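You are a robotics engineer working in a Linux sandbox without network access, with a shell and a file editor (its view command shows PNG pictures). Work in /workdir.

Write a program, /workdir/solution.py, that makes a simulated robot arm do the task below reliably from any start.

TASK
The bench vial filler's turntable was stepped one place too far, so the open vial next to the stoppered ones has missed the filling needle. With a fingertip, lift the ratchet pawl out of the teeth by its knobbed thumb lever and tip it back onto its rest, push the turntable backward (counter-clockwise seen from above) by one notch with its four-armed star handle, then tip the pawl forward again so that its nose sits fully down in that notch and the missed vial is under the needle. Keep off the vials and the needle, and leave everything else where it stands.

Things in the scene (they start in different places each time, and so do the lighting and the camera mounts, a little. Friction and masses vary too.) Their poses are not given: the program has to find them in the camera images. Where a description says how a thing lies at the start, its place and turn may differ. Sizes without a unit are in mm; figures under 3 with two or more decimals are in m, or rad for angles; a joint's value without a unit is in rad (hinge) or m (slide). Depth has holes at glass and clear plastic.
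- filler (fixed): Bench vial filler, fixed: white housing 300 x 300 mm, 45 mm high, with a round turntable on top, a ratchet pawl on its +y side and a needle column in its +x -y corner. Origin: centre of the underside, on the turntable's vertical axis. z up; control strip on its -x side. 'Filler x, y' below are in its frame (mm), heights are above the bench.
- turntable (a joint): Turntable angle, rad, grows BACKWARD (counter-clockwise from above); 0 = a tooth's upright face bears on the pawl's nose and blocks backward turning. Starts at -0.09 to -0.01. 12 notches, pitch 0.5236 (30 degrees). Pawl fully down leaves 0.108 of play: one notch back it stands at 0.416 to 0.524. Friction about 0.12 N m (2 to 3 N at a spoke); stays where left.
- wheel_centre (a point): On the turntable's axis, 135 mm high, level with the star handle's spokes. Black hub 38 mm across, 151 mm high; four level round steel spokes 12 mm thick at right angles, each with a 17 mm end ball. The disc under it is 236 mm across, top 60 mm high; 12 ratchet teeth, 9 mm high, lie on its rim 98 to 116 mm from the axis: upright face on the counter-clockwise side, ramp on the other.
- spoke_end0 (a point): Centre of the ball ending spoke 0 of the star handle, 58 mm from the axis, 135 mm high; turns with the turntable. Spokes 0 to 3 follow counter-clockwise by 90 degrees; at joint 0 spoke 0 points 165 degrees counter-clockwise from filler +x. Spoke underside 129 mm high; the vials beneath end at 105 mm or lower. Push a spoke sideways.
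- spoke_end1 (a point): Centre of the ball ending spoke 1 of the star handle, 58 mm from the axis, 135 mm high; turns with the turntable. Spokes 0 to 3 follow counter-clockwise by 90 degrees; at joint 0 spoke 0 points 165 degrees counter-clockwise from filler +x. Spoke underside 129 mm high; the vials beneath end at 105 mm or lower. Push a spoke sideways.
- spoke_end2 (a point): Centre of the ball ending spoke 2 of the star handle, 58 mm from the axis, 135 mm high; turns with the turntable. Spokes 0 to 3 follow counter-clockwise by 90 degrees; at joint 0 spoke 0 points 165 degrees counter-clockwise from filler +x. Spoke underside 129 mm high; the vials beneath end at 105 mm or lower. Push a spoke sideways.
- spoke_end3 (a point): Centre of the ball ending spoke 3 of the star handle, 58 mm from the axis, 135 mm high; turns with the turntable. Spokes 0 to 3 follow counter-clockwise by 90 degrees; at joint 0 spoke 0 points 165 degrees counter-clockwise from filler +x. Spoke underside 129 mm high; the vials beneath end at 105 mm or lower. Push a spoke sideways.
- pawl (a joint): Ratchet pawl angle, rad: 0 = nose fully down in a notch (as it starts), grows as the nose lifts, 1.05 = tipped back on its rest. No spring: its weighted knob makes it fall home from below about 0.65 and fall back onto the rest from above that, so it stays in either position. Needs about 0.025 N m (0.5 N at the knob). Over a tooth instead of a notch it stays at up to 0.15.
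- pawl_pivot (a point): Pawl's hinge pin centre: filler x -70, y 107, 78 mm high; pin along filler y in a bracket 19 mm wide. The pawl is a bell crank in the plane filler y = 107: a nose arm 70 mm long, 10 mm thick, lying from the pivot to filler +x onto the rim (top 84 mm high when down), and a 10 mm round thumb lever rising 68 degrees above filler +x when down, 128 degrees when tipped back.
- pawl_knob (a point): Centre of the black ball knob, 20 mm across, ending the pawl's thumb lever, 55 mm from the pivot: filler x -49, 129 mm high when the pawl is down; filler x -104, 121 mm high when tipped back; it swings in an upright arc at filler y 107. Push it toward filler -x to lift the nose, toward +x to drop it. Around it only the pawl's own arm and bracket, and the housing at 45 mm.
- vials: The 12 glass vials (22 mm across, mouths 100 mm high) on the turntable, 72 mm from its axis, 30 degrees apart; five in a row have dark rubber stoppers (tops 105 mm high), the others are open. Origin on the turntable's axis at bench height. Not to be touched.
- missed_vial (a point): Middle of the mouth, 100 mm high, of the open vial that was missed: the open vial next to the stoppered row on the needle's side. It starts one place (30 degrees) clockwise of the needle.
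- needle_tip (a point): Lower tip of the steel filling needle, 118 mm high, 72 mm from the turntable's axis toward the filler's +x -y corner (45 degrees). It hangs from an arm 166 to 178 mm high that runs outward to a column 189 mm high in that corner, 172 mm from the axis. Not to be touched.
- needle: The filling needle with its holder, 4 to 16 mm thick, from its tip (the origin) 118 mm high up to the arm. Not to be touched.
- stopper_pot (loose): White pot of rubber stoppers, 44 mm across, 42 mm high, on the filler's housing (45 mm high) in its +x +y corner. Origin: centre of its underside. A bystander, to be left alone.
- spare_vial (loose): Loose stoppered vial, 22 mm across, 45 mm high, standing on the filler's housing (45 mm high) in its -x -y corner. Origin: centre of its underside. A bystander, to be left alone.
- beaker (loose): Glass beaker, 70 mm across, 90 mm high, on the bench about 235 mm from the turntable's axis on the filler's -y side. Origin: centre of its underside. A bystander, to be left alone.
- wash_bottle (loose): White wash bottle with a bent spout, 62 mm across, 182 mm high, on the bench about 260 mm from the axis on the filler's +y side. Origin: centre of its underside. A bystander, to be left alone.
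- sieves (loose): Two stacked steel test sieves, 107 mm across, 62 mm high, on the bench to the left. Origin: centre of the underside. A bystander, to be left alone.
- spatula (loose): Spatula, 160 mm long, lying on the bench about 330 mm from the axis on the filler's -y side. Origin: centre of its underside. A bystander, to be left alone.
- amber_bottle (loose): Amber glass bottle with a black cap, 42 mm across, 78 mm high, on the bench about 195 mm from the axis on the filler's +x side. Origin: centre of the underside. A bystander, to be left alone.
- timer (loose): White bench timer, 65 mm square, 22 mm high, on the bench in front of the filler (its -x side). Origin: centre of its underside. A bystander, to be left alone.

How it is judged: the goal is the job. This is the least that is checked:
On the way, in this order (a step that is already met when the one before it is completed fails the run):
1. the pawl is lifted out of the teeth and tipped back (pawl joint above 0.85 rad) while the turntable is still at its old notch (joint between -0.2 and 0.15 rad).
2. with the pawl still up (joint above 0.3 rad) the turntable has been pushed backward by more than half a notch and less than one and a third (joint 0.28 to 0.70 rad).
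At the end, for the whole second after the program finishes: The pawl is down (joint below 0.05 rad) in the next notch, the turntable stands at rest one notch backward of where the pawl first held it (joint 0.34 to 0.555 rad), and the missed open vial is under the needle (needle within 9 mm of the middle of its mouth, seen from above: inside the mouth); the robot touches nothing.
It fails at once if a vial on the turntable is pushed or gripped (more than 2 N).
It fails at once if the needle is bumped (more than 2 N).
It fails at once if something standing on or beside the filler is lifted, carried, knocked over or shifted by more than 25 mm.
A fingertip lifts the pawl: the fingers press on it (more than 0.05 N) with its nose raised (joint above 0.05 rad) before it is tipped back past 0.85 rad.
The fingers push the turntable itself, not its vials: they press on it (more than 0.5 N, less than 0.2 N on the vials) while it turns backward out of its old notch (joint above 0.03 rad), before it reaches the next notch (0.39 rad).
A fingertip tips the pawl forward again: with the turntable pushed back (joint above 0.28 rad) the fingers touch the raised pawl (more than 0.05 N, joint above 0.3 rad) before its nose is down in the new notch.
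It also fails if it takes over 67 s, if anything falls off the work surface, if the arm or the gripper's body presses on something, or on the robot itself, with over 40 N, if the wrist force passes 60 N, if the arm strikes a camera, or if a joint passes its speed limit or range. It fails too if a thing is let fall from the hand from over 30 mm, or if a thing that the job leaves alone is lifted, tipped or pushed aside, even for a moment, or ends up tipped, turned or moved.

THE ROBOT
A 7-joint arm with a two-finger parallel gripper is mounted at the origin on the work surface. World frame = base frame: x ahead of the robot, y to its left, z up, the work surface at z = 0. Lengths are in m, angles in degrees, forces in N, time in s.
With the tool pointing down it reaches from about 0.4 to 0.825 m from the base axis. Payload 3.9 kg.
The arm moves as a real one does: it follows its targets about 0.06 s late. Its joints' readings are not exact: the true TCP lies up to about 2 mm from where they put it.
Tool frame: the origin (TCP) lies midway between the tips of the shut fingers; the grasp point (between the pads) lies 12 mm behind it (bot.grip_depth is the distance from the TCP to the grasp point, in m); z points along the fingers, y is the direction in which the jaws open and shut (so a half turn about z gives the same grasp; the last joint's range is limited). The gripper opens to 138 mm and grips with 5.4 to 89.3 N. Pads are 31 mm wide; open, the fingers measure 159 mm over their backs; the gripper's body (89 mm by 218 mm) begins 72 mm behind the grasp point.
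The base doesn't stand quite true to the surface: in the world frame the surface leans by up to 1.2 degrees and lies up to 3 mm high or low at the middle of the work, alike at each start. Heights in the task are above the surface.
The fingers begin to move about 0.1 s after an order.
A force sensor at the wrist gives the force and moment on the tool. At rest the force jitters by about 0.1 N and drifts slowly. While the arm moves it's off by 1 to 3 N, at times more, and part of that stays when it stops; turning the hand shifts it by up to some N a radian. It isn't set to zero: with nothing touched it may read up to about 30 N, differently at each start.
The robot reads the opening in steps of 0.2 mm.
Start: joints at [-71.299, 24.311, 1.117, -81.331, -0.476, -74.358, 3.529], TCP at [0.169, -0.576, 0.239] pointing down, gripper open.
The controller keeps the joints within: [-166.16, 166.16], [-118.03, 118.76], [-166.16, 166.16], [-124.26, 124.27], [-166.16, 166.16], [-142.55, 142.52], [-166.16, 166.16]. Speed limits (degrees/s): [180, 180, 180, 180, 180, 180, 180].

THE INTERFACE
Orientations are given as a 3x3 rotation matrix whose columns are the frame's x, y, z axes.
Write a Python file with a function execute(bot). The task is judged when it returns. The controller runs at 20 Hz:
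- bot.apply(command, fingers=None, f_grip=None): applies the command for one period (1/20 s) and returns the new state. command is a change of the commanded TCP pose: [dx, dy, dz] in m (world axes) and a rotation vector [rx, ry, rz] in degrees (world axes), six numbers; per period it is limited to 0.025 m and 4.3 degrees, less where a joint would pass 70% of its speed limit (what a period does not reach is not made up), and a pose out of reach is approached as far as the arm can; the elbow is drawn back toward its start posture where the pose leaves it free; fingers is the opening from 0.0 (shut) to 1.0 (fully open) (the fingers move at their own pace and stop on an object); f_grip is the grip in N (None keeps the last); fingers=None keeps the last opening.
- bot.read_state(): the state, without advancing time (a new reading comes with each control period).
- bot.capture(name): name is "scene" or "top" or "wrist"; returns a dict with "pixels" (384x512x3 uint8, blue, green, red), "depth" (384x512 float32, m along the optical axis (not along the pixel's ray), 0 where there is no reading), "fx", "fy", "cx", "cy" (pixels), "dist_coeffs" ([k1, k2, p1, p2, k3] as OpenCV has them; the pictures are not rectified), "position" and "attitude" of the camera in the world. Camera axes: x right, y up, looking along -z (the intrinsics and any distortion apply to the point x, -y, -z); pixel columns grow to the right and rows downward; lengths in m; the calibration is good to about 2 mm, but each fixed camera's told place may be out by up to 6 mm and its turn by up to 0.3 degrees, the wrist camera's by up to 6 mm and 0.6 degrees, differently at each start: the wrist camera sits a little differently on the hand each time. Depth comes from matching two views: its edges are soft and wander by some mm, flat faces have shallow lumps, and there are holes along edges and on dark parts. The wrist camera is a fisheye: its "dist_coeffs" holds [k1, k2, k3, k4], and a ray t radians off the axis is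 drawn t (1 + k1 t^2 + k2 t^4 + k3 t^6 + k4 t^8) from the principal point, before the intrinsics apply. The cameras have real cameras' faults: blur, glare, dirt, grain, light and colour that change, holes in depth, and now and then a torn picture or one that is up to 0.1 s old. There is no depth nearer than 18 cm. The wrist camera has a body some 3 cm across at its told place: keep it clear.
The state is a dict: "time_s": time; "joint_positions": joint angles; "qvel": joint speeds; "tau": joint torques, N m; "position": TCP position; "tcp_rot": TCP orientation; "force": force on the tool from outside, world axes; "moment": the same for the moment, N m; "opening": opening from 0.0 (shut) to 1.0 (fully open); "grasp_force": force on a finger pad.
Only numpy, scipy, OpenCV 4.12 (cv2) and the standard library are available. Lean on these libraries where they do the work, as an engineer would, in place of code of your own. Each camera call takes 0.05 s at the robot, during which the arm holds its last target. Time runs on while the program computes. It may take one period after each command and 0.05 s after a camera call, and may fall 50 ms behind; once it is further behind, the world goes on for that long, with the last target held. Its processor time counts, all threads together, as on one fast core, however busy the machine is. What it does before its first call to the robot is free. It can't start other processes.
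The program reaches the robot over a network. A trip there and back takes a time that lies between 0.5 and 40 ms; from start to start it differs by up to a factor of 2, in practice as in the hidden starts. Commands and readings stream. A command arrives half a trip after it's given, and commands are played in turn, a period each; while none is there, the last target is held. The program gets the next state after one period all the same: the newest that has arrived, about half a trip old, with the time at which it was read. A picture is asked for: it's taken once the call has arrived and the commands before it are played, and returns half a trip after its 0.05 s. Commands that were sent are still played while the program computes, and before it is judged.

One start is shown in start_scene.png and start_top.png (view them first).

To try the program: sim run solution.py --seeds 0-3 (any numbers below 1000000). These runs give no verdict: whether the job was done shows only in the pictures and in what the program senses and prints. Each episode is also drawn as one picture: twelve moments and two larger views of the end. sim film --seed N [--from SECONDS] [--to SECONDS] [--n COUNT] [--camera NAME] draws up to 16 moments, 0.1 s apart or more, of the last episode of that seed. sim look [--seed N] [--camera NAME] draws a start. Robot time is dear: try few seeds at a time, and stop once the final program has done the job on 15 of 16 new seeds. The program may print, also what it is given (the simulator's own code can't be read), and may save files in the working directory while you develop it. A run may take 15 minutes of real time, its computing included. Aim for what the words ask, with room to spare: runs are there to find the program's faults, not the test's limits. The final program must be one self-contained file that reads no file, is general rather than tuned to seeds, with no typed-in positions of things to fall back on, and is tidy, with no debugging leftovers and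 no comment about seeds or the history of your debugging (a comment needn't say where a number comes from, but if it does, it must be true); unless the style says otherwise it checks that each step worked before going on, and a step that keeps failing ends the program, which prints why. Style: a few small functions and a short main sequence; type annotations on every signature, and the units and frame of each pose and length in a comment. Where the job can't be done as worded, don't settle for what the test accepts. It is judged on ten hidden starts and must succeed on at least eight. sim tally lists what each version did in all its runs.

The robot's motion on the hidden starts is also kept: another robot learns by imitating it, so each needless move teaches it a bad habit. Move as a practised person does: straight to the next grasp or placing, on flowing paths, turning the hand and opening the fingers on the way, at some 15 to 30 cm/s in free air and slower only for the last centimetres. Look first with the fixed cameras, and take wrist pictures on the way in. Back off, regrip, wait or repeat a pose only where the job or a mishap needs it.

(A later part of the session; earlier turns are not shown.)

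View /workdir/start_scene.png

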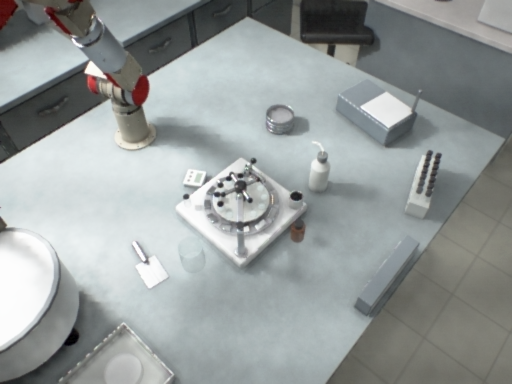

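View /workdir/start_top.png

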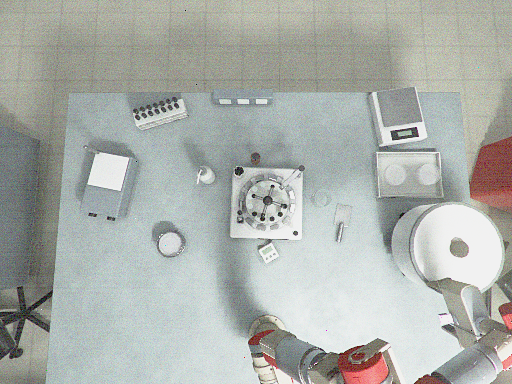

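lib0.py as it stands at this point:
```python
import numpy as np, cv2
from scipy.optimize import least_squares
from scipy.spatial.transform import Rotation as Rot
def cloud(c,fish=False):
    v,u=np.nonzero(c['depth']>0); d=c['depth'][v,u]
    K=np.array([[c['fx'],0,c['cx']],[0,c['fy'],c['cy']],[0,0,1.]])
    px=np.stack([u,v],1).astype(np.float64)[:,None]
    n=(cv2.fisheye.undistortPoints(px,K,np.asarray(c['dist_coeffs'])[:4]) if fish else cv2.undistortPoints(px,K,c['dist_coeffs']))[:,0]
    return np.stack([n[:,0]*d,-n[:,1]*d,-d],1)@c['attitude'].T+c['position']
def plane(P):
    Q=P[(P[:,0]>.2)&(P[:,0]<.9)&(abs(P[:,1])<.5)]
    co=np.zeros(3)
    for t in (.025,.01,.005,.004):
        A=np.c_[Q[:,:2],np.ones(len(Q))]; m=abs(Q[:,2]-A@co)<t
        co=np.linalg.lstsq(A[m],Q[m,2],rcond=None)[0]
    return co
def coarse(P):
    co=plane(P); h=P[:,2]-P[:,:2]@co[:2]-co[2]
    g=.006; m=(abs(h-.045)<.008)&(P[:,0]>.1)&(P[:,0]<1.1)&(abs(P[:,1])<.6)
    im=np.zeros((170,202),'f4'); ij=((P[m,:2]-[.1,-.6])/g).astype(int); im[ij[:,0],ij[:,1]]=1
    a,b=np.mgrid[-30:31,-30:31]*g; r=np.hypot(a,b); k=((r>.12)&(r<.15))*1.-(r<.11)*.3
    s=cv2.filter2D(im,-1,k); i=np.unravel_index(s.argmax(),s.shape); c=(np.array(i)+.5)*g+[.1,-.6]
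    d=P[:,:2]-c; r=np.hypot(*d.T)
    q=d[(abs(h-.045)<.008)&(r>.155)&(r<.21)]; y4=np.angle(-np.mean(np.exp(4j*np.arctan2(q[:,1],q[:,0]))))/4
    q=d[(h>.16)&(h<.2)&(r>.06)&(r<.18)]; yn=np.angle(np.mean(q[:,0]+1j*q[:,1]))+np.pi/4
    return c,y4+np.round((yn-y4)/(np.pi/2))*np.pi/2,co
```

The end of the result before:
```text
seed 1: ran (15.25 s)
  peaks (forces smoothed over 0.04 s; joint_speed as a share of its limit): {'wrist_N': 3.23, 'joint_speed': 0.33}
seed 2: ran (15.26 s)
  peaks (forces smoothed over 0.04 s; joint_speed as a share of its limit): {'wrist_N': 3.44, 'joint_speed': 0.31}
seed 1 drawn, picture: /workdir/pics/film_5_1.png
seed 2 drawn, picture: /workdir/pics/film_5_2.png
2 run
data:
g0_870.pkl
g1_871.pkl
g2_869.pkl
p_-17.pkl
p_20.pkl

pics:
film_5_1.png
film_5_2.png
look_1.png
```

```bash
cd /workdir; cat > v3.py <<'E'
from lib0 import *
import pickle,glob
np.set_printoptions(precision=1,suppress=True,linewidth=170)
d=pickle.load(open('data/p_20.pkl','rb'))
for p,r,s in d['log'][::4]:
    print(round(s['time_s'],2),p*1e3,(s['position']-p)*1e3,Rot.from_matrix(s['tcp_rot']@r.T).as_rotvec(degrees=True),s['force'],s['joint_positions'],round(s['opening'],2))
ims=[];
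for f in ('p_20','p_-17'):
  d=pickle.load(open(f'data/{f}.pkl','rb'))
  ims+=[cv2.resize(c['wrist']['pixels'][60:260,130:380],None,fx=2.5,fy=2.5,interpolation=cv2.INTER_CUBIC) for s,c in d['pics']]
cv2.imwrite('a.png',np.vstack([np.hstack(ims[i:i+3]) for i in range(0,12,3)]))
ims=[]
for s,c in d['pics']:
    D=c['wrist']['depth'][60:260,130:380]; h=cv2.applyColorMap(np.clip((D-.15)/.3*255,0,255).astype('u1'),cv2.COLORMAP_TURBO);h[D==0]=0
    ims.append(cv2.resize(h,None,fx=2.5,fy=2.5,interpolation=0))
cv2.imwrite('b.png',np.vstack([np.hstack(ims[i:i+3]) for i in range(0,6,3)]))
E
python3 v3.py
```

View /workdir/a.png

View /workdir/b.png

View /workdir/pics/film_5_1.png

```text
0.17 [ 174.2 -575.   233.1] [-0.3 -0.4 -0.1] [-0. -0. -0.] [  2.2 -13.1  -6.1] [-71.2  24.8   1.5 -81.3  -0.3 -74.2   3.6] 1.0
0.38 [ 180.5 -568.7  237.2] [-6.4 -5.5 -2.1] [-0.  -0.  -0.4] [  1.7 -13.1  -7.3] [-71.2  24.6   1.5 -81.4  -0.2 -74.4   4. ] 0.82
0.57 [ 194.4 -554.4  245.7] [-9.1 -8.9  2.5] [-0.6  0.  -0.4] [  2.5 -12.7  -5.3] [-69.7  23.1   1.4 -81.8  -0.4 -75.    5.4] 0.43
0.78 [ 214.6 -532.8  257.4] [-13.6  -9.6   2.4] [-0.6  0.2 -0.6] [  1.5 -13.1  -7. ] [-67.3  21.1   1.4 -83.   -0.6 -75.8   7.7] 0.05
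0.97 [ 240.2 -504.1  270.8] [-14.2 -10.7   2. ] [-0.5  0.2 -0.5] [  2.6 -13.5  -6.4] [-64.3  18.9   1.9 -84.3  -0.7 -76.7  10.9] 0.0
1.18 [ 269.9 -468.6  284.3] [-15.2 -12.7   2.4] [-0.6  0.2 -0.4] [  1.2 -13.3  -6.8] [-60.5  16.5   2.5 -85.6  -0.8 -77.7  15.1] 0.0
1.38 [ 302.7 -426.9  296.5] [-16.  -14.5   3.2] [-0.6  0.1 -0.4] [  2.4 -12.7  -5.5] [-56.1  14.    3.5 -87.1  -1.  -78.8  20.3] 0.0
1.57 [ 337.4 -379.5  306.3] [-16.5 -16.2   4.3] [-0.6  0.1 -0.4] [  2.  -12.6  -6.6] [-51.1  11.6   4.9 -88.5  -1.2 -79.7  26.3] 0.0
1.77 [ 373.1 -327.4  312.9] [-16.7 -17.5   5.5] [-0.6  0.1 -0.5] [  1.6 -12.8  -5.9] [-45.7   9.7   6.6 -89.7  -1.4 -80.3  33.3] 0.0
1.98 [ 408.8 -271.7  315.7] [-16.6 -18.5   6.9] [-0.6  0.  -0.5] [  2.2 -12.9  -5.7] [-39.9   8.5   8.7 -90.7  -1.6 -80.7  40.8] 0.0
2.17 [ 443.4 -213.8  314.8] [-16.  -18.3   8.1] [-0.5  0.  -0.4] [  3.4 -12.1  -6. ] [-33.8   8.1  11.  -91.1  -1.9 -80.8  48.8] 0.0
2.38 [ 476.2 -155.5  310.3] [-17.4 -15.3  11.4] [-0.6  0.  -0.1] [  2.3 -12.8  -4.6] [-27.4   8.2  13.2 -91.1  -2.4 -80.7  56.8] 0.0
2.58 [506.3 -98.9 303.1] [-20.5 -12.5   9.3] [-0.6  0.5  0.1] [  2.1 -12.3  -6.4] [-21.3   9.6  15.1 -90.9  -3.  -80.3  64.5] 0.0
2.77 [532.9 -46.2 294.2] [-19.1 -11.3   9.9] [-0.6  0.4  0.1] [  2.1 -12.8  -5.1] [-15.6  11.7  16.5 -89.5  -3.9 -79.6  71.4] 0.0
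2.98 [555.4   0.1 284.6] [-18.2  -9.2  10.1] [-0.6  0.4  0.2] [  1.6 -12.7  -6.2] [-10.5  14.2  17.4 -87.8  -4.8 -79.2  77.1] 0.0
3.17 [572.8  37.4 275.9] [-16.9  -6.2   9.7] [-0.6  0.4  0.2] [  2.6 -12.9  -6.1] [ -6.2  16.6  17.6 -85.8  -5.6 -78.9  81.6] 0.0
3.38 [584.6  63.2 269.4] [-13.5  -0.8   9. ] [-0.5  0.3  0.4] [  2.3 -12.5  -6.1] [ -2.9  18.7  17.6 -83.9  -6.1 -78.6  84.5] 0.0
3.58 [589.9  75.1 266.3] [-8.3  0.4  6.7] [-0.5  0.2  0. ] [  2.6 -12.6  -6.3] [ -1.   20.3  16.9 -82.5  -6.3 -78.5  85.8] 0.0
3.77 [590.1  75.6 266.1] [-5.6 -1.8  5.9] [-0.7  0.2 -0.3] [  2.5 -12.9  -5.9] [ -0.2  20.7  15.7 -82.   -6.2 -78.5  85.8] 0.0
3.98 [590.1  75.6 266.1] [-5.3 -2.3  5.7] [-0.6  0.2 -0.4] [  2.1 -12.7  -6.1] [  0.5  20.8  14.6 -81.8  -5.8 -78.4  85.5] 0.0
4.24 [589.6  82.3 263.1] [-4.5 -6.9  7.9] [-0.5  0.2 -0.4] [  2.1 -13.1  -5.9] [  1.3  20.9  13.7 -81.6  -5.4 -78.3  85.3] 0.0
4.44 [587.6 106.8 252. ] [ -0.3 -20.1  13.3] [-0.7 -0.2 -1.4] [  3.  -16.8  -4.5] [  3.3  21.4  12.6 -81.8  -5.4 -77.3  87.3] 0.0
4.64 [584.9 139.3 237.4] [-4.2 -8.  11.5] [-0.4  0.1 -0.1] [  3.2 -13.2  -5.8] [  7.4  22.2  12.6 -82.9  -5.3 -75.6  90.2] 0.0
4.84 [582.5 169.1 223.9] [-5.6  0.7  9.6] [-0.   0.1  0.5] [  2.8 -12.   -6.2] [ 10.6  23.3  13.  -83.5  -5.3 -73.9  93.2] 0.0
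5.04 [581.1 185.6 216.5] [-5.4 -0.5  6.9] [-0.3  0.2 -0. ] [  2.2 -12.   -5.8] [ 12.8  24.2  12.2 -83.7  -5.4 -73.   95.2] 0.0
5.24 [581.  186.4 216.1] [-5.4 -1.7  5.1] [-0.7  0.2 -0.3] [  2.5 -13.   -5.9] [ 13.6  24.4  11.3 -83.7  -5.4 -72.8  95.5] 0.0
5.44 [581.  186.4 216.1] [-6.6 -1.9  4.2] [-0.6  0.3 -0.3] [  2.5 -12.7  -5.7] [ 14.1  24.4  10.5 -83.7  -5.  -72.8  95.1] 0.0
5.7 [581.6 186.6 213.1] [-7.7 -1.8  6.2] [-0.6  0.4 -0.3] [  2.  -13.1  -5.7] [ 14.6  24.6   9.8 -83.6  -4.7 -72.8  94.9] 0.0
5.9 [583.7 187.3 202. ] [-4.8 -0.5 10.9] [-0.4  0.  -0.3] [  1.9 -12.7  -5.8] [ 15.1  25.2   9.1 -83.6  -4.5 -71.7  94.7] 0.0
6.1 [586.4 188.4 187.4] [-3.8  0.  12.1] [-0.4 -0.1 -0.3] [  2.  -12.7  -5.8] [ 15.5  26.1   8.4 -84.2  -4.3 -70.1  94.6] 0.0
6.3 [589.  189.3 173.9] [-5.2 -0.5  9.9] [-0.4  0.1 -0.3] [  2.4 -12.9  -6.4] [ 16.   27.1   7.8 -85.   -4.2 -68.5  94.4] 0.0
6.5 [590.4 189.8 166.5] [-5.4 -0.5  7. ] [-0.5  0.2 -0.3] [  2.5 -13.1  -6.4] [ 16.4  27.8   7.3 -85.4  -4.  -67.4  94.3] 0.0
6.7 [590.4 189.8 166.1] [-5.5 -0.6  5.5] [-0.5  0.2 -0.3] [  2.2 -13.   -5.8] [ 16.7  27.9   6.8 -85.5  -3.8 -67.2  94.1] 0.0
6.9 [590.4 189.8 166.1] [-6.1 -0.8  5.1] [-0.5  0.3 -0.3] [  2.3 -12.8  -6. ] [ 17.   28.    6.4 -85.5  -3.6 -67.2  94. ] 0.0
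7.3 [590.4 189.8 163.4] [-6.1 -0.9  6.8] [-0.5  0.3 -0.3] [  2.  -13.2  -5.9] [ 17.2  28.1   5.9 -85.5  -3.4 -67.1  93.8] 0.0
7.5 [590.4 189.8 153.4] [-3.2  0.2 11. ] [-0.4 -0.1 -0.3] [  2.3 -12.9  -4.9] [ 17.5  28.5   5.5 -85.7  -3.3 -66.1  93.7] 0.0
7.7 [590.4 189.8 140.3] [-4.6 -0.3 10.2] [-0.4  0.1 -0.3] [  2.3 -13.2  -5.7] [ 17.8  29.2   5.1 -86.7  -3.1 -64.5  93.6] 0.0
7.9 [590.4 189.8 128.2] [-5.2 -0.5  9. ] [-0.5  0.2 -0.3] [  2.2 -12.9  -6. ] [ 18.1  29.9   4.7 -87.6  -3.  -62.9  93.5] 0.0
8.1 [590.4 189.8 121.5] [-5.4 -0.5  6.8] [-0.5  0.2 -0.3] [  2.1 -12.9  -5.9] [ 18.3  30.4   4.3 -88.2  -2.9 -61.9  93.4] 0.0
8.3 [590.4 189.8 121.1] [-5.4 -0.6  5.6] [-0.5  0.2 -0.3] [  2.2 -12.8  -5.6] [ 18.5  30.5   4.  -88.3  -2.7 -61.7  93.2] 0.0
8.5 [590.4 189.8 121.1] [-5.8 -0.7  5.3] [-0.5  0.2 -0.3] [  2.6 -12.8  -5.8] [ 18.7  30.5   3.8 -88.3  -2.6 -61.7  93.1] 0.0
8.9 [590.4 189.8 123.9] [-6.2 -0.9  2.4] [-0.5  0.3 -0.3] [  2.7 -12.7  -5.8] [ 18.9  30.6   3.5 -88.3  -2.4 -61.7  93. ] 0.0
9.1 [590.4 189.8 133.8] [-8.9 -1.9 -4.1] [-0.7  0.9 -0.3] [  2.1 -13.1  -6.9] [ 19.   30.5   3.4 -87.8  -2.3 -62.9  92.9] 0.0
9.3 [590.4 189.8 147. ] [-5.9 -0.8 -1.6] [-0.6  0.4 -0.3] [  2.6 -12.5  -5.9] [ 19.   29.7   3.2 -86.7  -2.2 -64.3  92.8] 0.0
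9.5 [590.4 189.8 159.1] [-5.4 -0.6  1.5] [-0.5  0.2 -0.3] [  2.3 -12.8  -6.1] [ 19.1  28.9   3.1 -85.6  -2.1 -65.9  92.7] 0.0
9.7 [590.4 189.8 165.8] [-5.3 -0.6  4.4] [-0.5  0.2 -0.3] [  2.4 -12.9  -5.5] [ 19.2  28.5   3.  -84.9  -2.  -67.   92.6] 0.0
9.9 [594.8 188.4 166.1] [-8.9  0.8  7. ] [-0.5  0.2 -0.2] [  1.9 -13.2  -6.9] [ 19.2  28.4   2.9 -84.5  -1.9 -67.4  92.4] 0.0
10.1 [610.9 183.3 166.1] [-12.3   2.6   9.6] [-0.4  0.  -0.2] [  2.4 -12.6  -6.1] [ 18.5  29.4   2.9 -82.5  -1.9 -68.3  91.7] 0.0
10.3 [632.1 176.5 166.1] [-12.3   0.1   7. ] [-0.5  0.2 -0.5] [  3.1 -13.5  -5.9] [ 17.2  31.5   2.9 -79.4  -2.1 -69.5  90.6] 0.0
10.5 [651.7 170.3 166.1] [-10.4  -0.6   5.9] [-0.5  0.1 -0.5] [  2.6 -13.   -6. ] [ 15.9  33.6   3.3 -76.   -2.4 -70.8  89.6] 0.0
10.7 [662.5 166.8 166.1] [-6.2 -0.4  5.5] [-0.4  0.  -0.4] [  2.4 -13.2  -5.6] [ 15.1  35.    3.6 -73.6  -2.6 -71.6  88.9] 0.0
10.9 [663.  166.6 166.1] [-4.7 -1.6  5.6] [-0.5  0.1 -0.4] [  2.3 -12.9  -5.6] [ 14.9  35.2   3.7 -73.1  -2.7 -72.   88.8] 0.0
11.1 [663.  166.6 166.1] [-5.2 -0.7  5.5] [-0.5  0.2 -0.3] [  2.2 -12.8  -5.9] [ 15.   35.2   3.7 -73.1  -2.7 -72.   88.8] 0.0
11.49 [661.  167.4 167.4] [-3.4 -1.2  4.3] [-0.5  0.2 -1.2] [  2.4 -13.   -6.2] [ 15.   35.2   3.7 -73.1  -2.7 -72.   88.3] 0.0
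11.69 [652.9 170.7 172.6] [ 1.3 -1.5  1.2] [-0.5  0.2 -2.6] [  2.8 -12.9  -6.6] [ 14.9  34.7   4.5 -73.7  -3.1 -72.   84.5] 0.0
11.89 [639.8 175.8 181. ] [ 2.2 -0.3  0.3] [-0.5  0.1 -3.5] [  2.9 -12.   -5.4] [ 14.7  33.1   6.  -75.3  -3.9 -72.   77.5] 0.0
12.09 [623.4 182.3 191.4] [ 3.4 -0.1  0.1] [-0.4 -0.  -4.1] [  3.9 -12.   -6.8] [ 14.4  31.    7.9 -77.4  -4.7 -72.   68. ] 0.0
12.29 [605.2 189.6 203.1] [ 4.  -0.   0.3] [-0.4 -0.2 -4.5] [  3.7 -11.5  -5.8] [ 14.1  28.5  10.  -79.7  -5.5 -72.2  57. ] 0.0
12.49 [586.5 197.  215.1] [3.9 0.1 0.7] [-0.3 -0.3 -4.4] [  2.8 -10.7  -5.4] [ 13.7  26.1  12.1 -81.8  -6.  -72.5  45.4] 0.0
12.69 [569.  203.9 226.3] [3.4 0.4 1.5] [-0.2 -0.4 -3.9] [  2.7 -10.   -5.2] [ 13.5  23.8  13.8 -83.6  -6.2 -73.   33.9] 0.0
12.89 [554.1 209.9 235.8] [2.6 0.3 2.5] [-0.1 -0.5 -3.1] [ 3.3 -9.5 -5.9] [ 13.5  21.9  15.1 -85.1  -6.2 -73.4  23.7] 0.0
13.09 [543.3 214.1 242.7] [ 2.2 -1.3  3.9] [-0.2 -0.7 -2.1] [ 2.7 -8.4 -6. ] [ 13.7  20.5  15.6 -86.   -6.2 -73.9  15.7] 0.0
13.29 [538.2 216.2 246. ] [-0.7  0.7  5.3] [-0.2 -0.6 -0.6] [ 2.7 -8.8 -5.5] [ 14.2  19.7  15.7 -86.4  -5.9 -74.2  10.9] 0.0
13.49 [538.  216.3 246.1] [-4.   0.7  5.4] [-0.2 -0.5 -0. ] [ 2.5 -9.2 -6. ] [ 15.   19.5  14.7 -86.6  -5.5 -74.2  10. ] 0.0
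13.69 [538.  216.3 246.1] [-5.3 -0.5  5.4] [-0.2 -0.4 -0.2] [ 2.8 -9.  -6. ] [ 15.8  19.4  13.6 -86.7  -5.1 -74.2   9.8] 0.0
```

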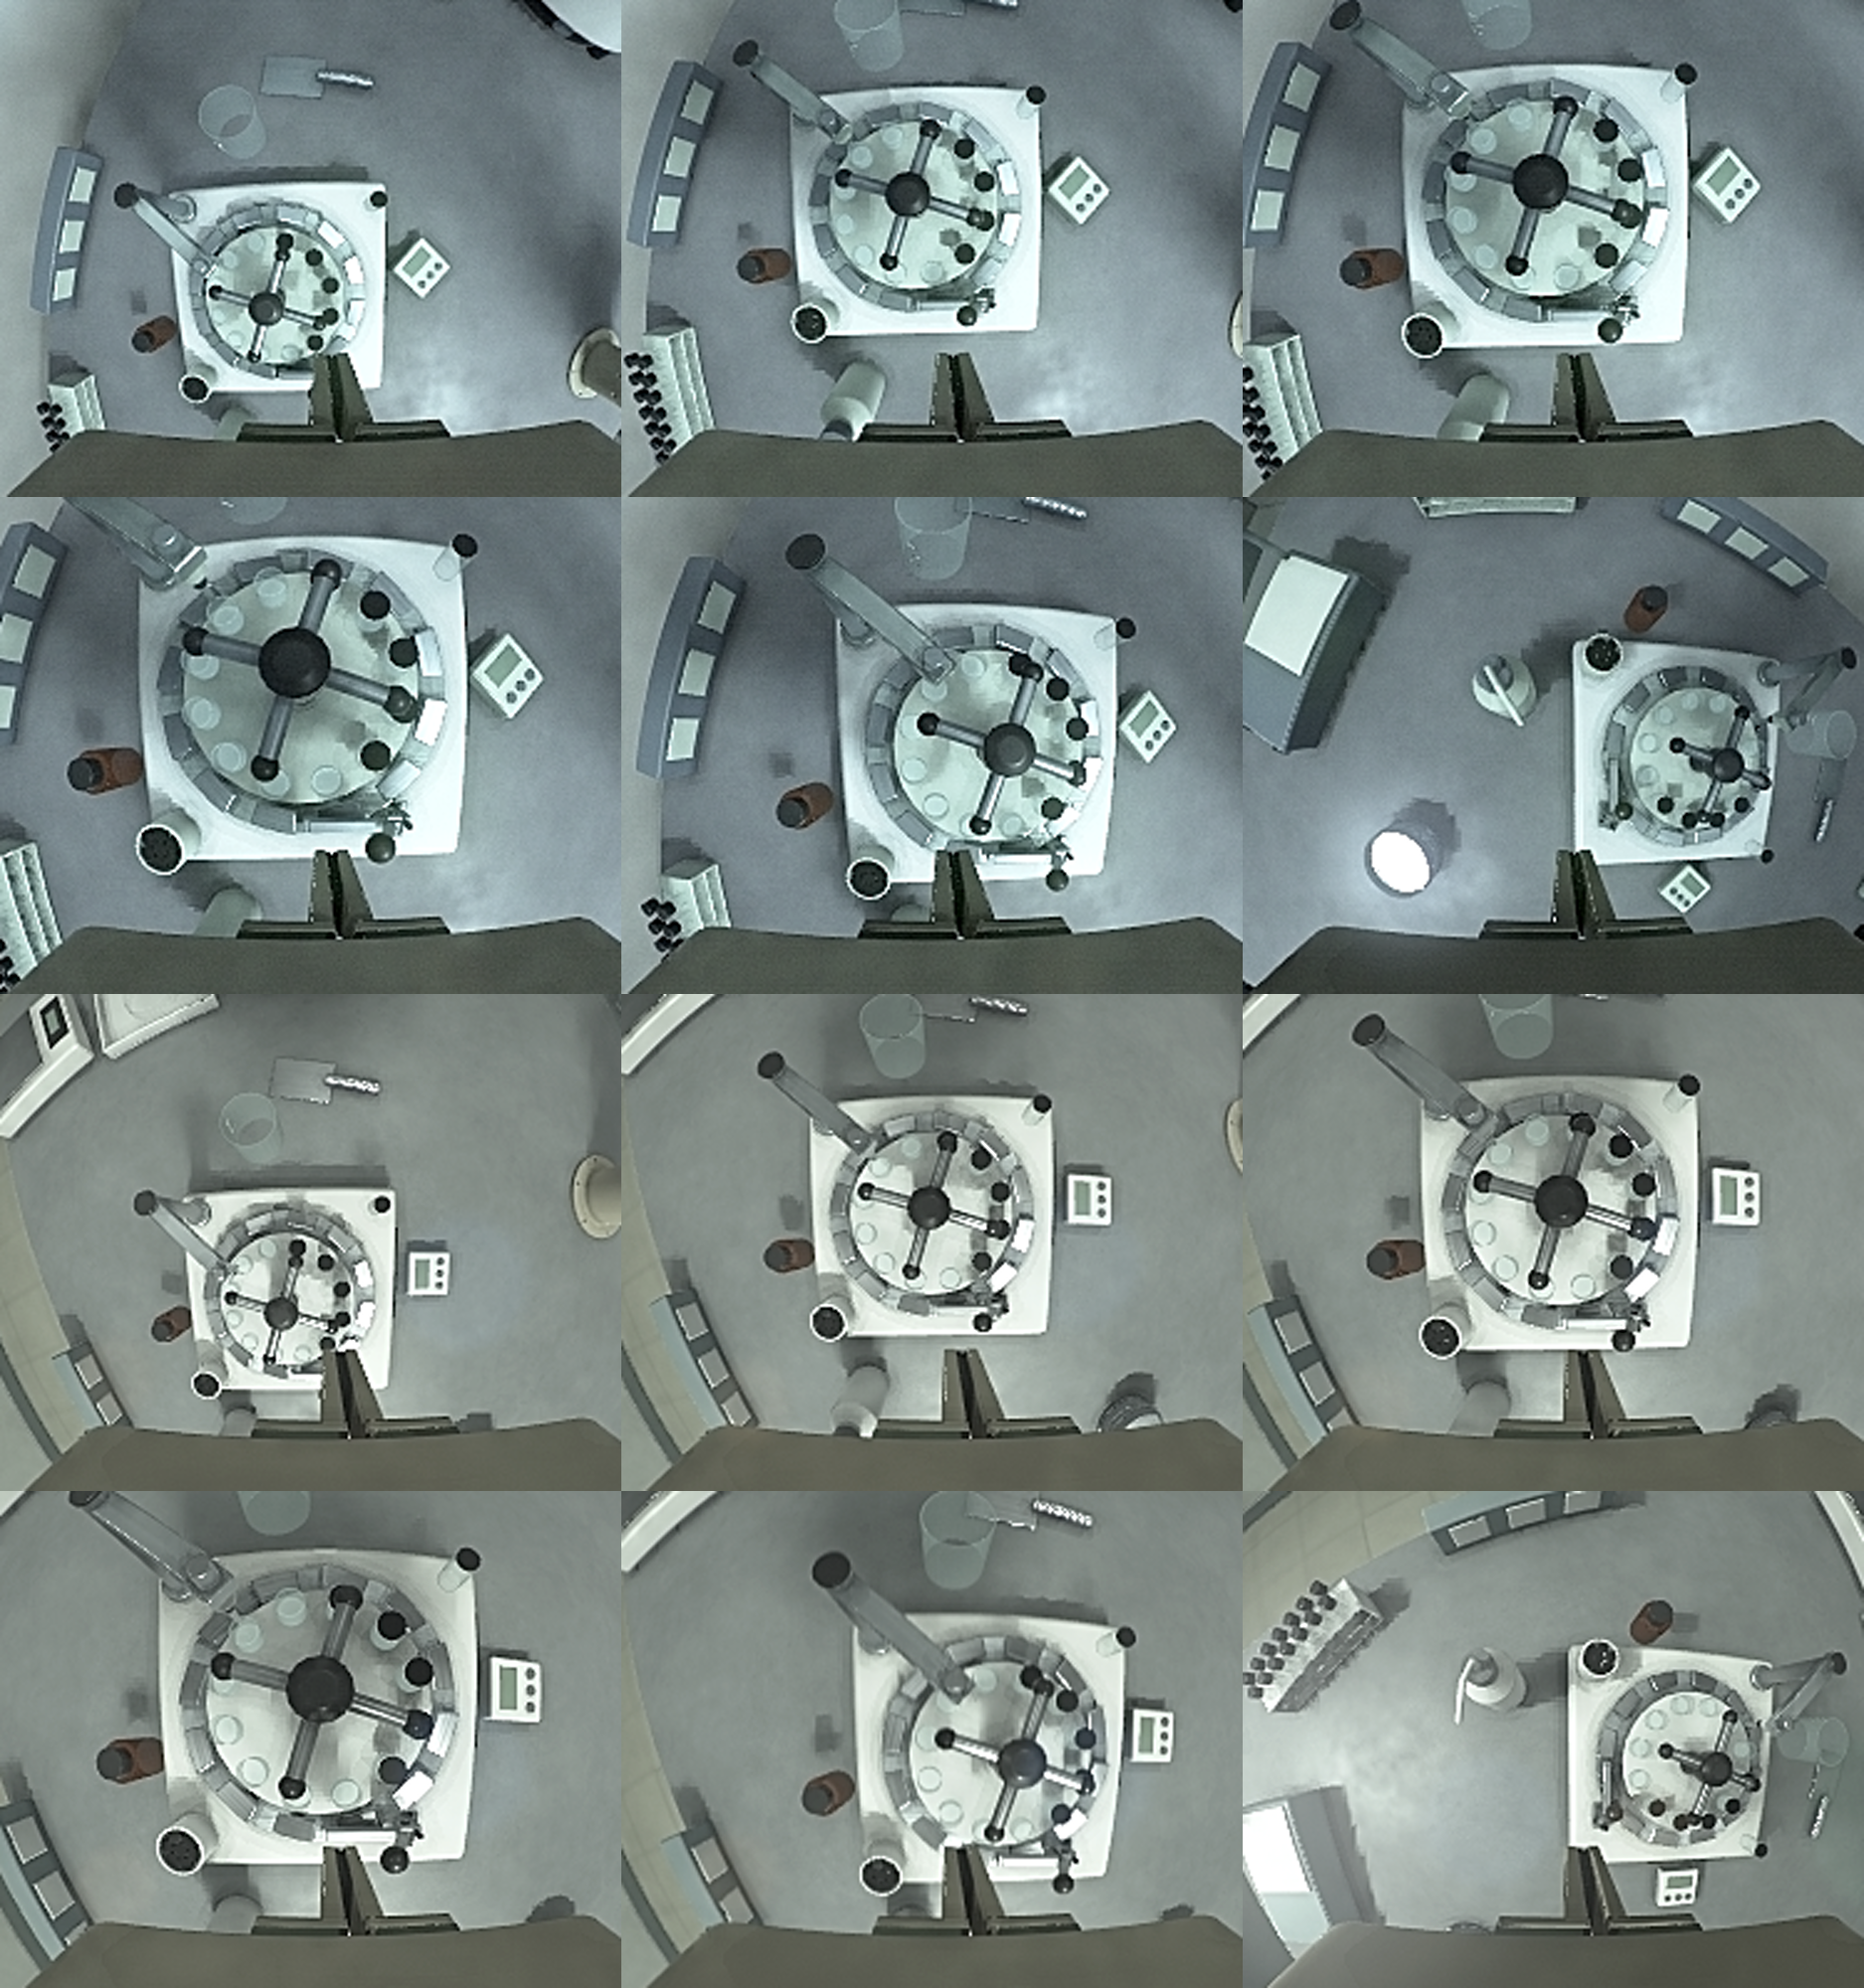

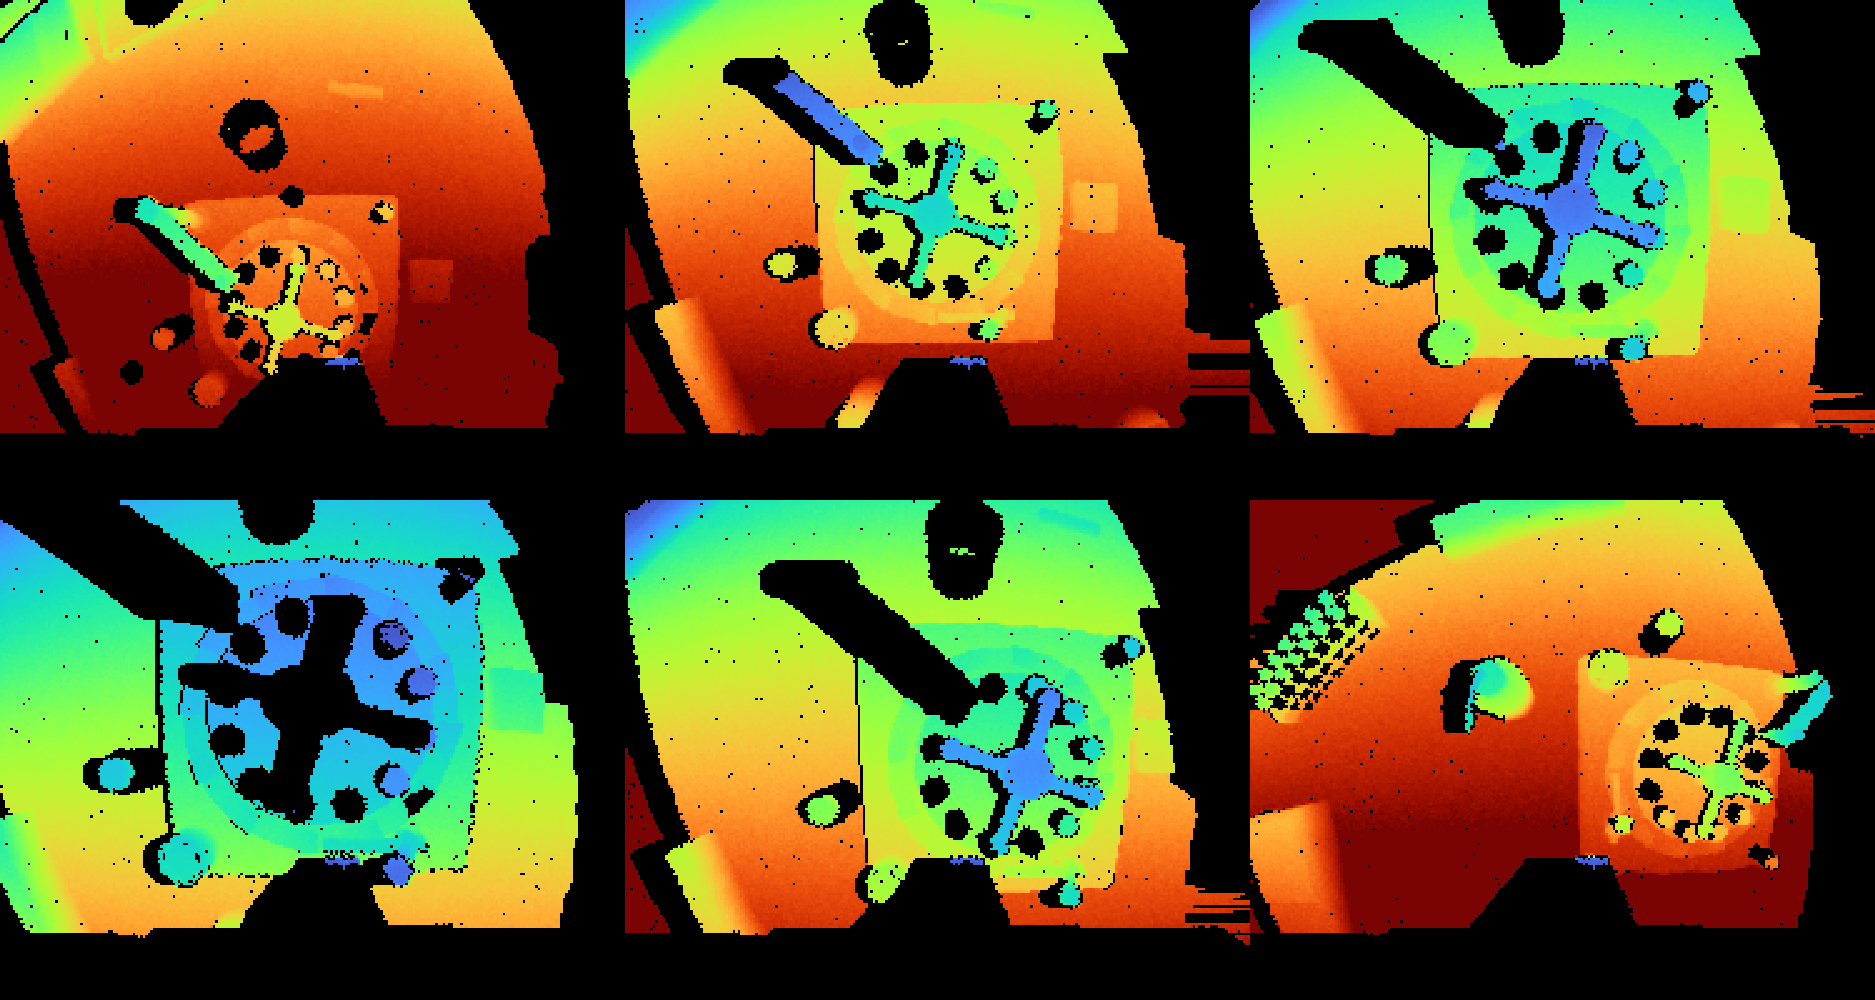

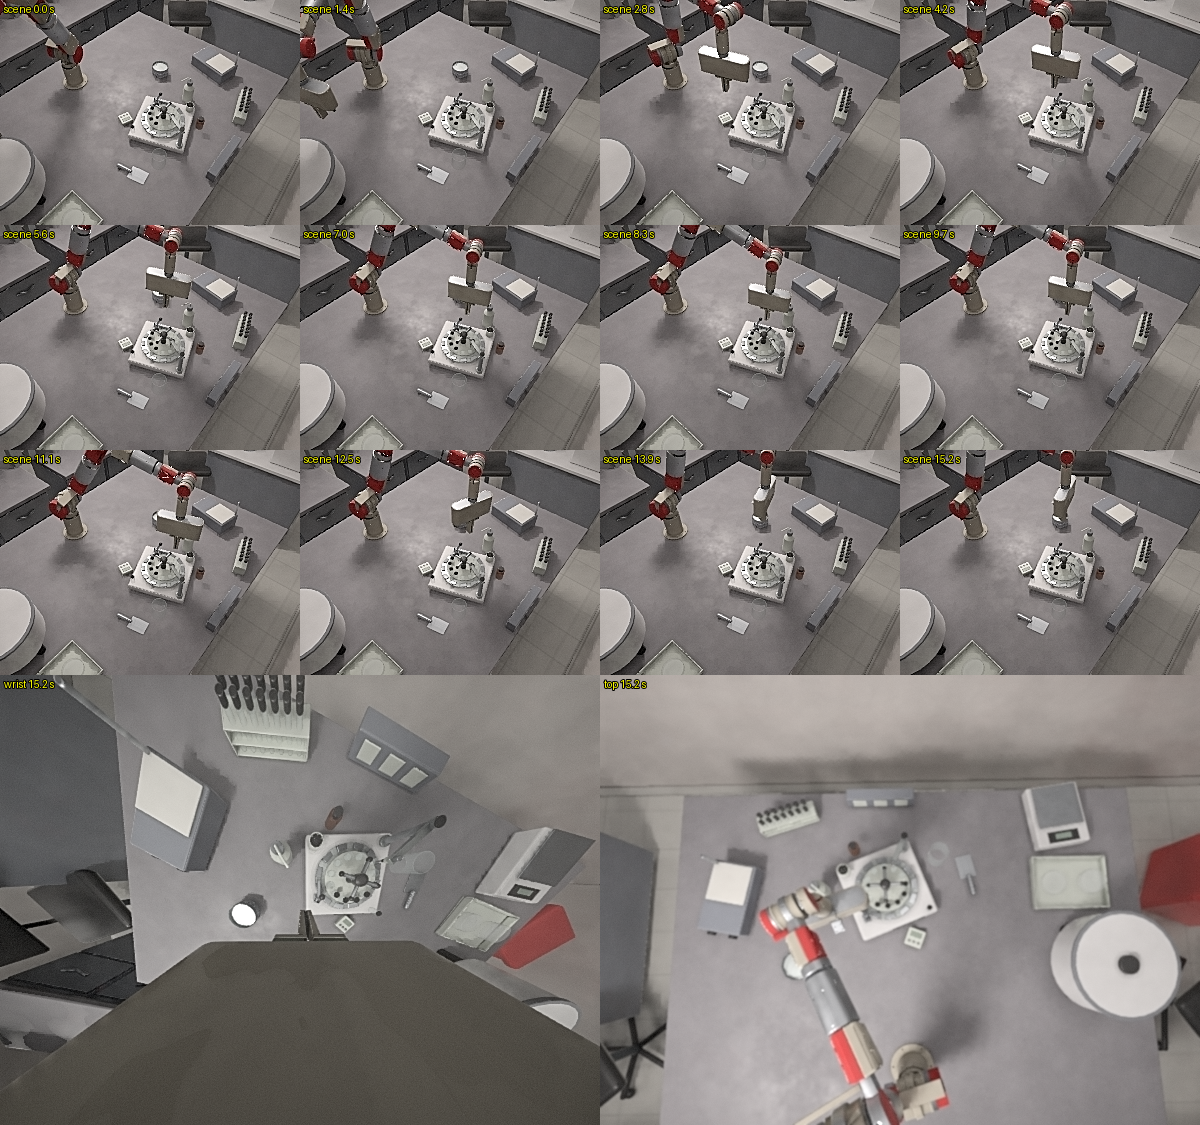

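```bash
cd /workdir; cat > v4.py <<'E'
from lib0 import *
import pickle
np.set_printoptions(precision=2,suppress=True,linewidth=170)
ims=[];tips=[]
for f in ('p_20','p_-17'):
  d=pickle.load(open(f'data/{f}.pkl','rb'))
  s,c=d['pics'][3]; w=c['wrist']
  ims.append(cv2.resize((255*(w['pixels'][40:240,130:350]/255.)**.6).astype('u1'),None,fx=4.4,fy=4.4,interpolation=cv2.INTER_CUBIC))
  for s,c in d['pics']:
    w=c['wrist']
    print('mount',(w['position']-s['position'])@s['tcp_rot']*1e3, Rot.from_matrix(s['tcp_rot'].T@w['attitude']).as_rotvec(degrees=True))
    P=(cloud(w,True)-s['position'])@s['tcp_rot']*1e3; m=np.linalg.norm(P,axis=1)<30; m&=(abs(P[:,1])<18)&(P[:,2]<8)
    print(' tip',m.sum(),P[m].mean(0),P[m].min(0),P[m].max(0))
  s,c=d['pics'][2]; w=c['wrist']
  tips.append(cv2.resize((255*(w['pixels'][190:245,225:305]/255.)**.5).astype('u1'),(968,665),interpolation=cv2.INTER_CUBIC))
  L=d['log'][:110]; t=np.array([l[2]['time_s'] for l in L]); p=np.array([l[0] for l in L]); q=np.array([l[2]['position'] for l in L])
  for lag in (.03,.04,.05,.06,.07,.08):
    e=(q-np.stack([np.interp(t-lag,t,p[:,k]) for k in range(3)],1))[20:70]*1e3; print(lag,e.mean(0),e.std(0))
cv2.imwrite('a.png',np.vstack([np.hstack(ims),np.hstack(tips)]))
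E
python3 v4.py
```

View /workdir/a.png

```text
mount [  81.28  -14.24 -178.46] [118.61 118.77  16.78]
 tip 25 [10.17 -5.   -5.48] [  6.8  -14.86 -10.5 ] [11.72  6.36  6.84]
mount [  81.35  -14.15 -178.39] [118.6  118.77  16.76]
 tip 20 [10.03 -3.95 -5.52] [  6.36 -14.73  -9.96] [11.62  5.41  4.02]
mount [  81.36  -14.16 -178.43] [118.61 118.78  16.76]
 tip 21 [10.01 -4.83 -4.98] [  6.83 -14.78 -10.85] [11.55  5.01  7.13]
mount [  81.35  -14.17 -178.44] [118.61 118.78  16.76]
 tip 27 [10.5  -1.47 -5.79] [  6.65 -14.79 -10.78] [14.09 17.7   7.69]
mount [  81.41  -14.2  -178.51] [118.62 118.79  16.76]
 tip 24 [10.04 -4.25 -4.58] [  5.69 -14.83 -10.38] [11.66  7.96  7.34]
mount [  81.26  -14.17 -178.44] [118.6  118.78  16.77]
 tip 20 [10.11 -4.37 -6.18] [  5.41 -14.82 -11.  ] [11.86  5.1   6.05]
0.03 [-12.39  -5.16   7.39] [2.2  4.04 1.55]
0.04 [-11.08  -2.95   7.33] [2.25 3.48 1.22]
0.05 [-9.76 -0.73  7.27] [2.42 2.99 0.93]
0.06 [-8.42  1.52  7.23] [2.65 2.71 0.72]
0.07 [-7.08  3.76  7.18] [2.94 2.58 0.7 ]
0.08 [-5.74  6.01  7.14] [3.28 2.62 0.86]
mount [  81.35  -14.2  -178.46] [118.61 118.77  16.77]
 tip 34 [ 8.55  1.28 -6.76] [  1.06  -8.81 -11.72] [ 9.85 13.38  7.78]
mount [  81.3   -14.11 -178.44] [118.61 118.77  16.74]
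 tip 28 [ 8.72  0.64 -6.42] [  5.29  -8.62 -11.85] [10.07  9.51  6.44]
mount [  81.37  -14.17 -178.43] [118.61 118.78  16.76]
 tip 31 [ 8.87  0.14 -6.32] [  6.41  -8.83 -12.32] [10.29  9.93  1.94]
mount [  81.37  -14.17 -178.39] [118.61 118.78  16.75]
 tip 31 [ 8.6   1.39 -6.16] [  6.13  -8.72 -11.94] [10.55 12.13  2.35]
mount [  80.6   -13.97 -178.49] [118.68 118.7   16.76]
 tip 25 [ 8.4   1.32 -6.38] [  6.84  -8.46 -11.73] [ 9.49 10.04  0.87]
mount [  81.61  -14.35 -178.62] [118.65 118.79  16.75]
 tip 31 [ 9.29  1.51 -7.  ] [  6.62  -7.44 -11.97] [10.53 10.84  3.86]
0.03 [-11.    -6.1    8.23] [1.45 4.4  1.88]
0.04 [-9.83 -4.08  8.2 ] [1.53 3.84 1.57]
0.05 [-8.66 -2.06  8.16] [1.76 3.33 1.3 ]
0.06 [-7.46 -0.01  8.15] [2.06 2.96 1.1 ]
0.07 [-6.27  2.04  8.13] [2.42 2.69 1.02]
0.08 [-5.07  4.09  8.11] [2.81 2.54 1.06]
```

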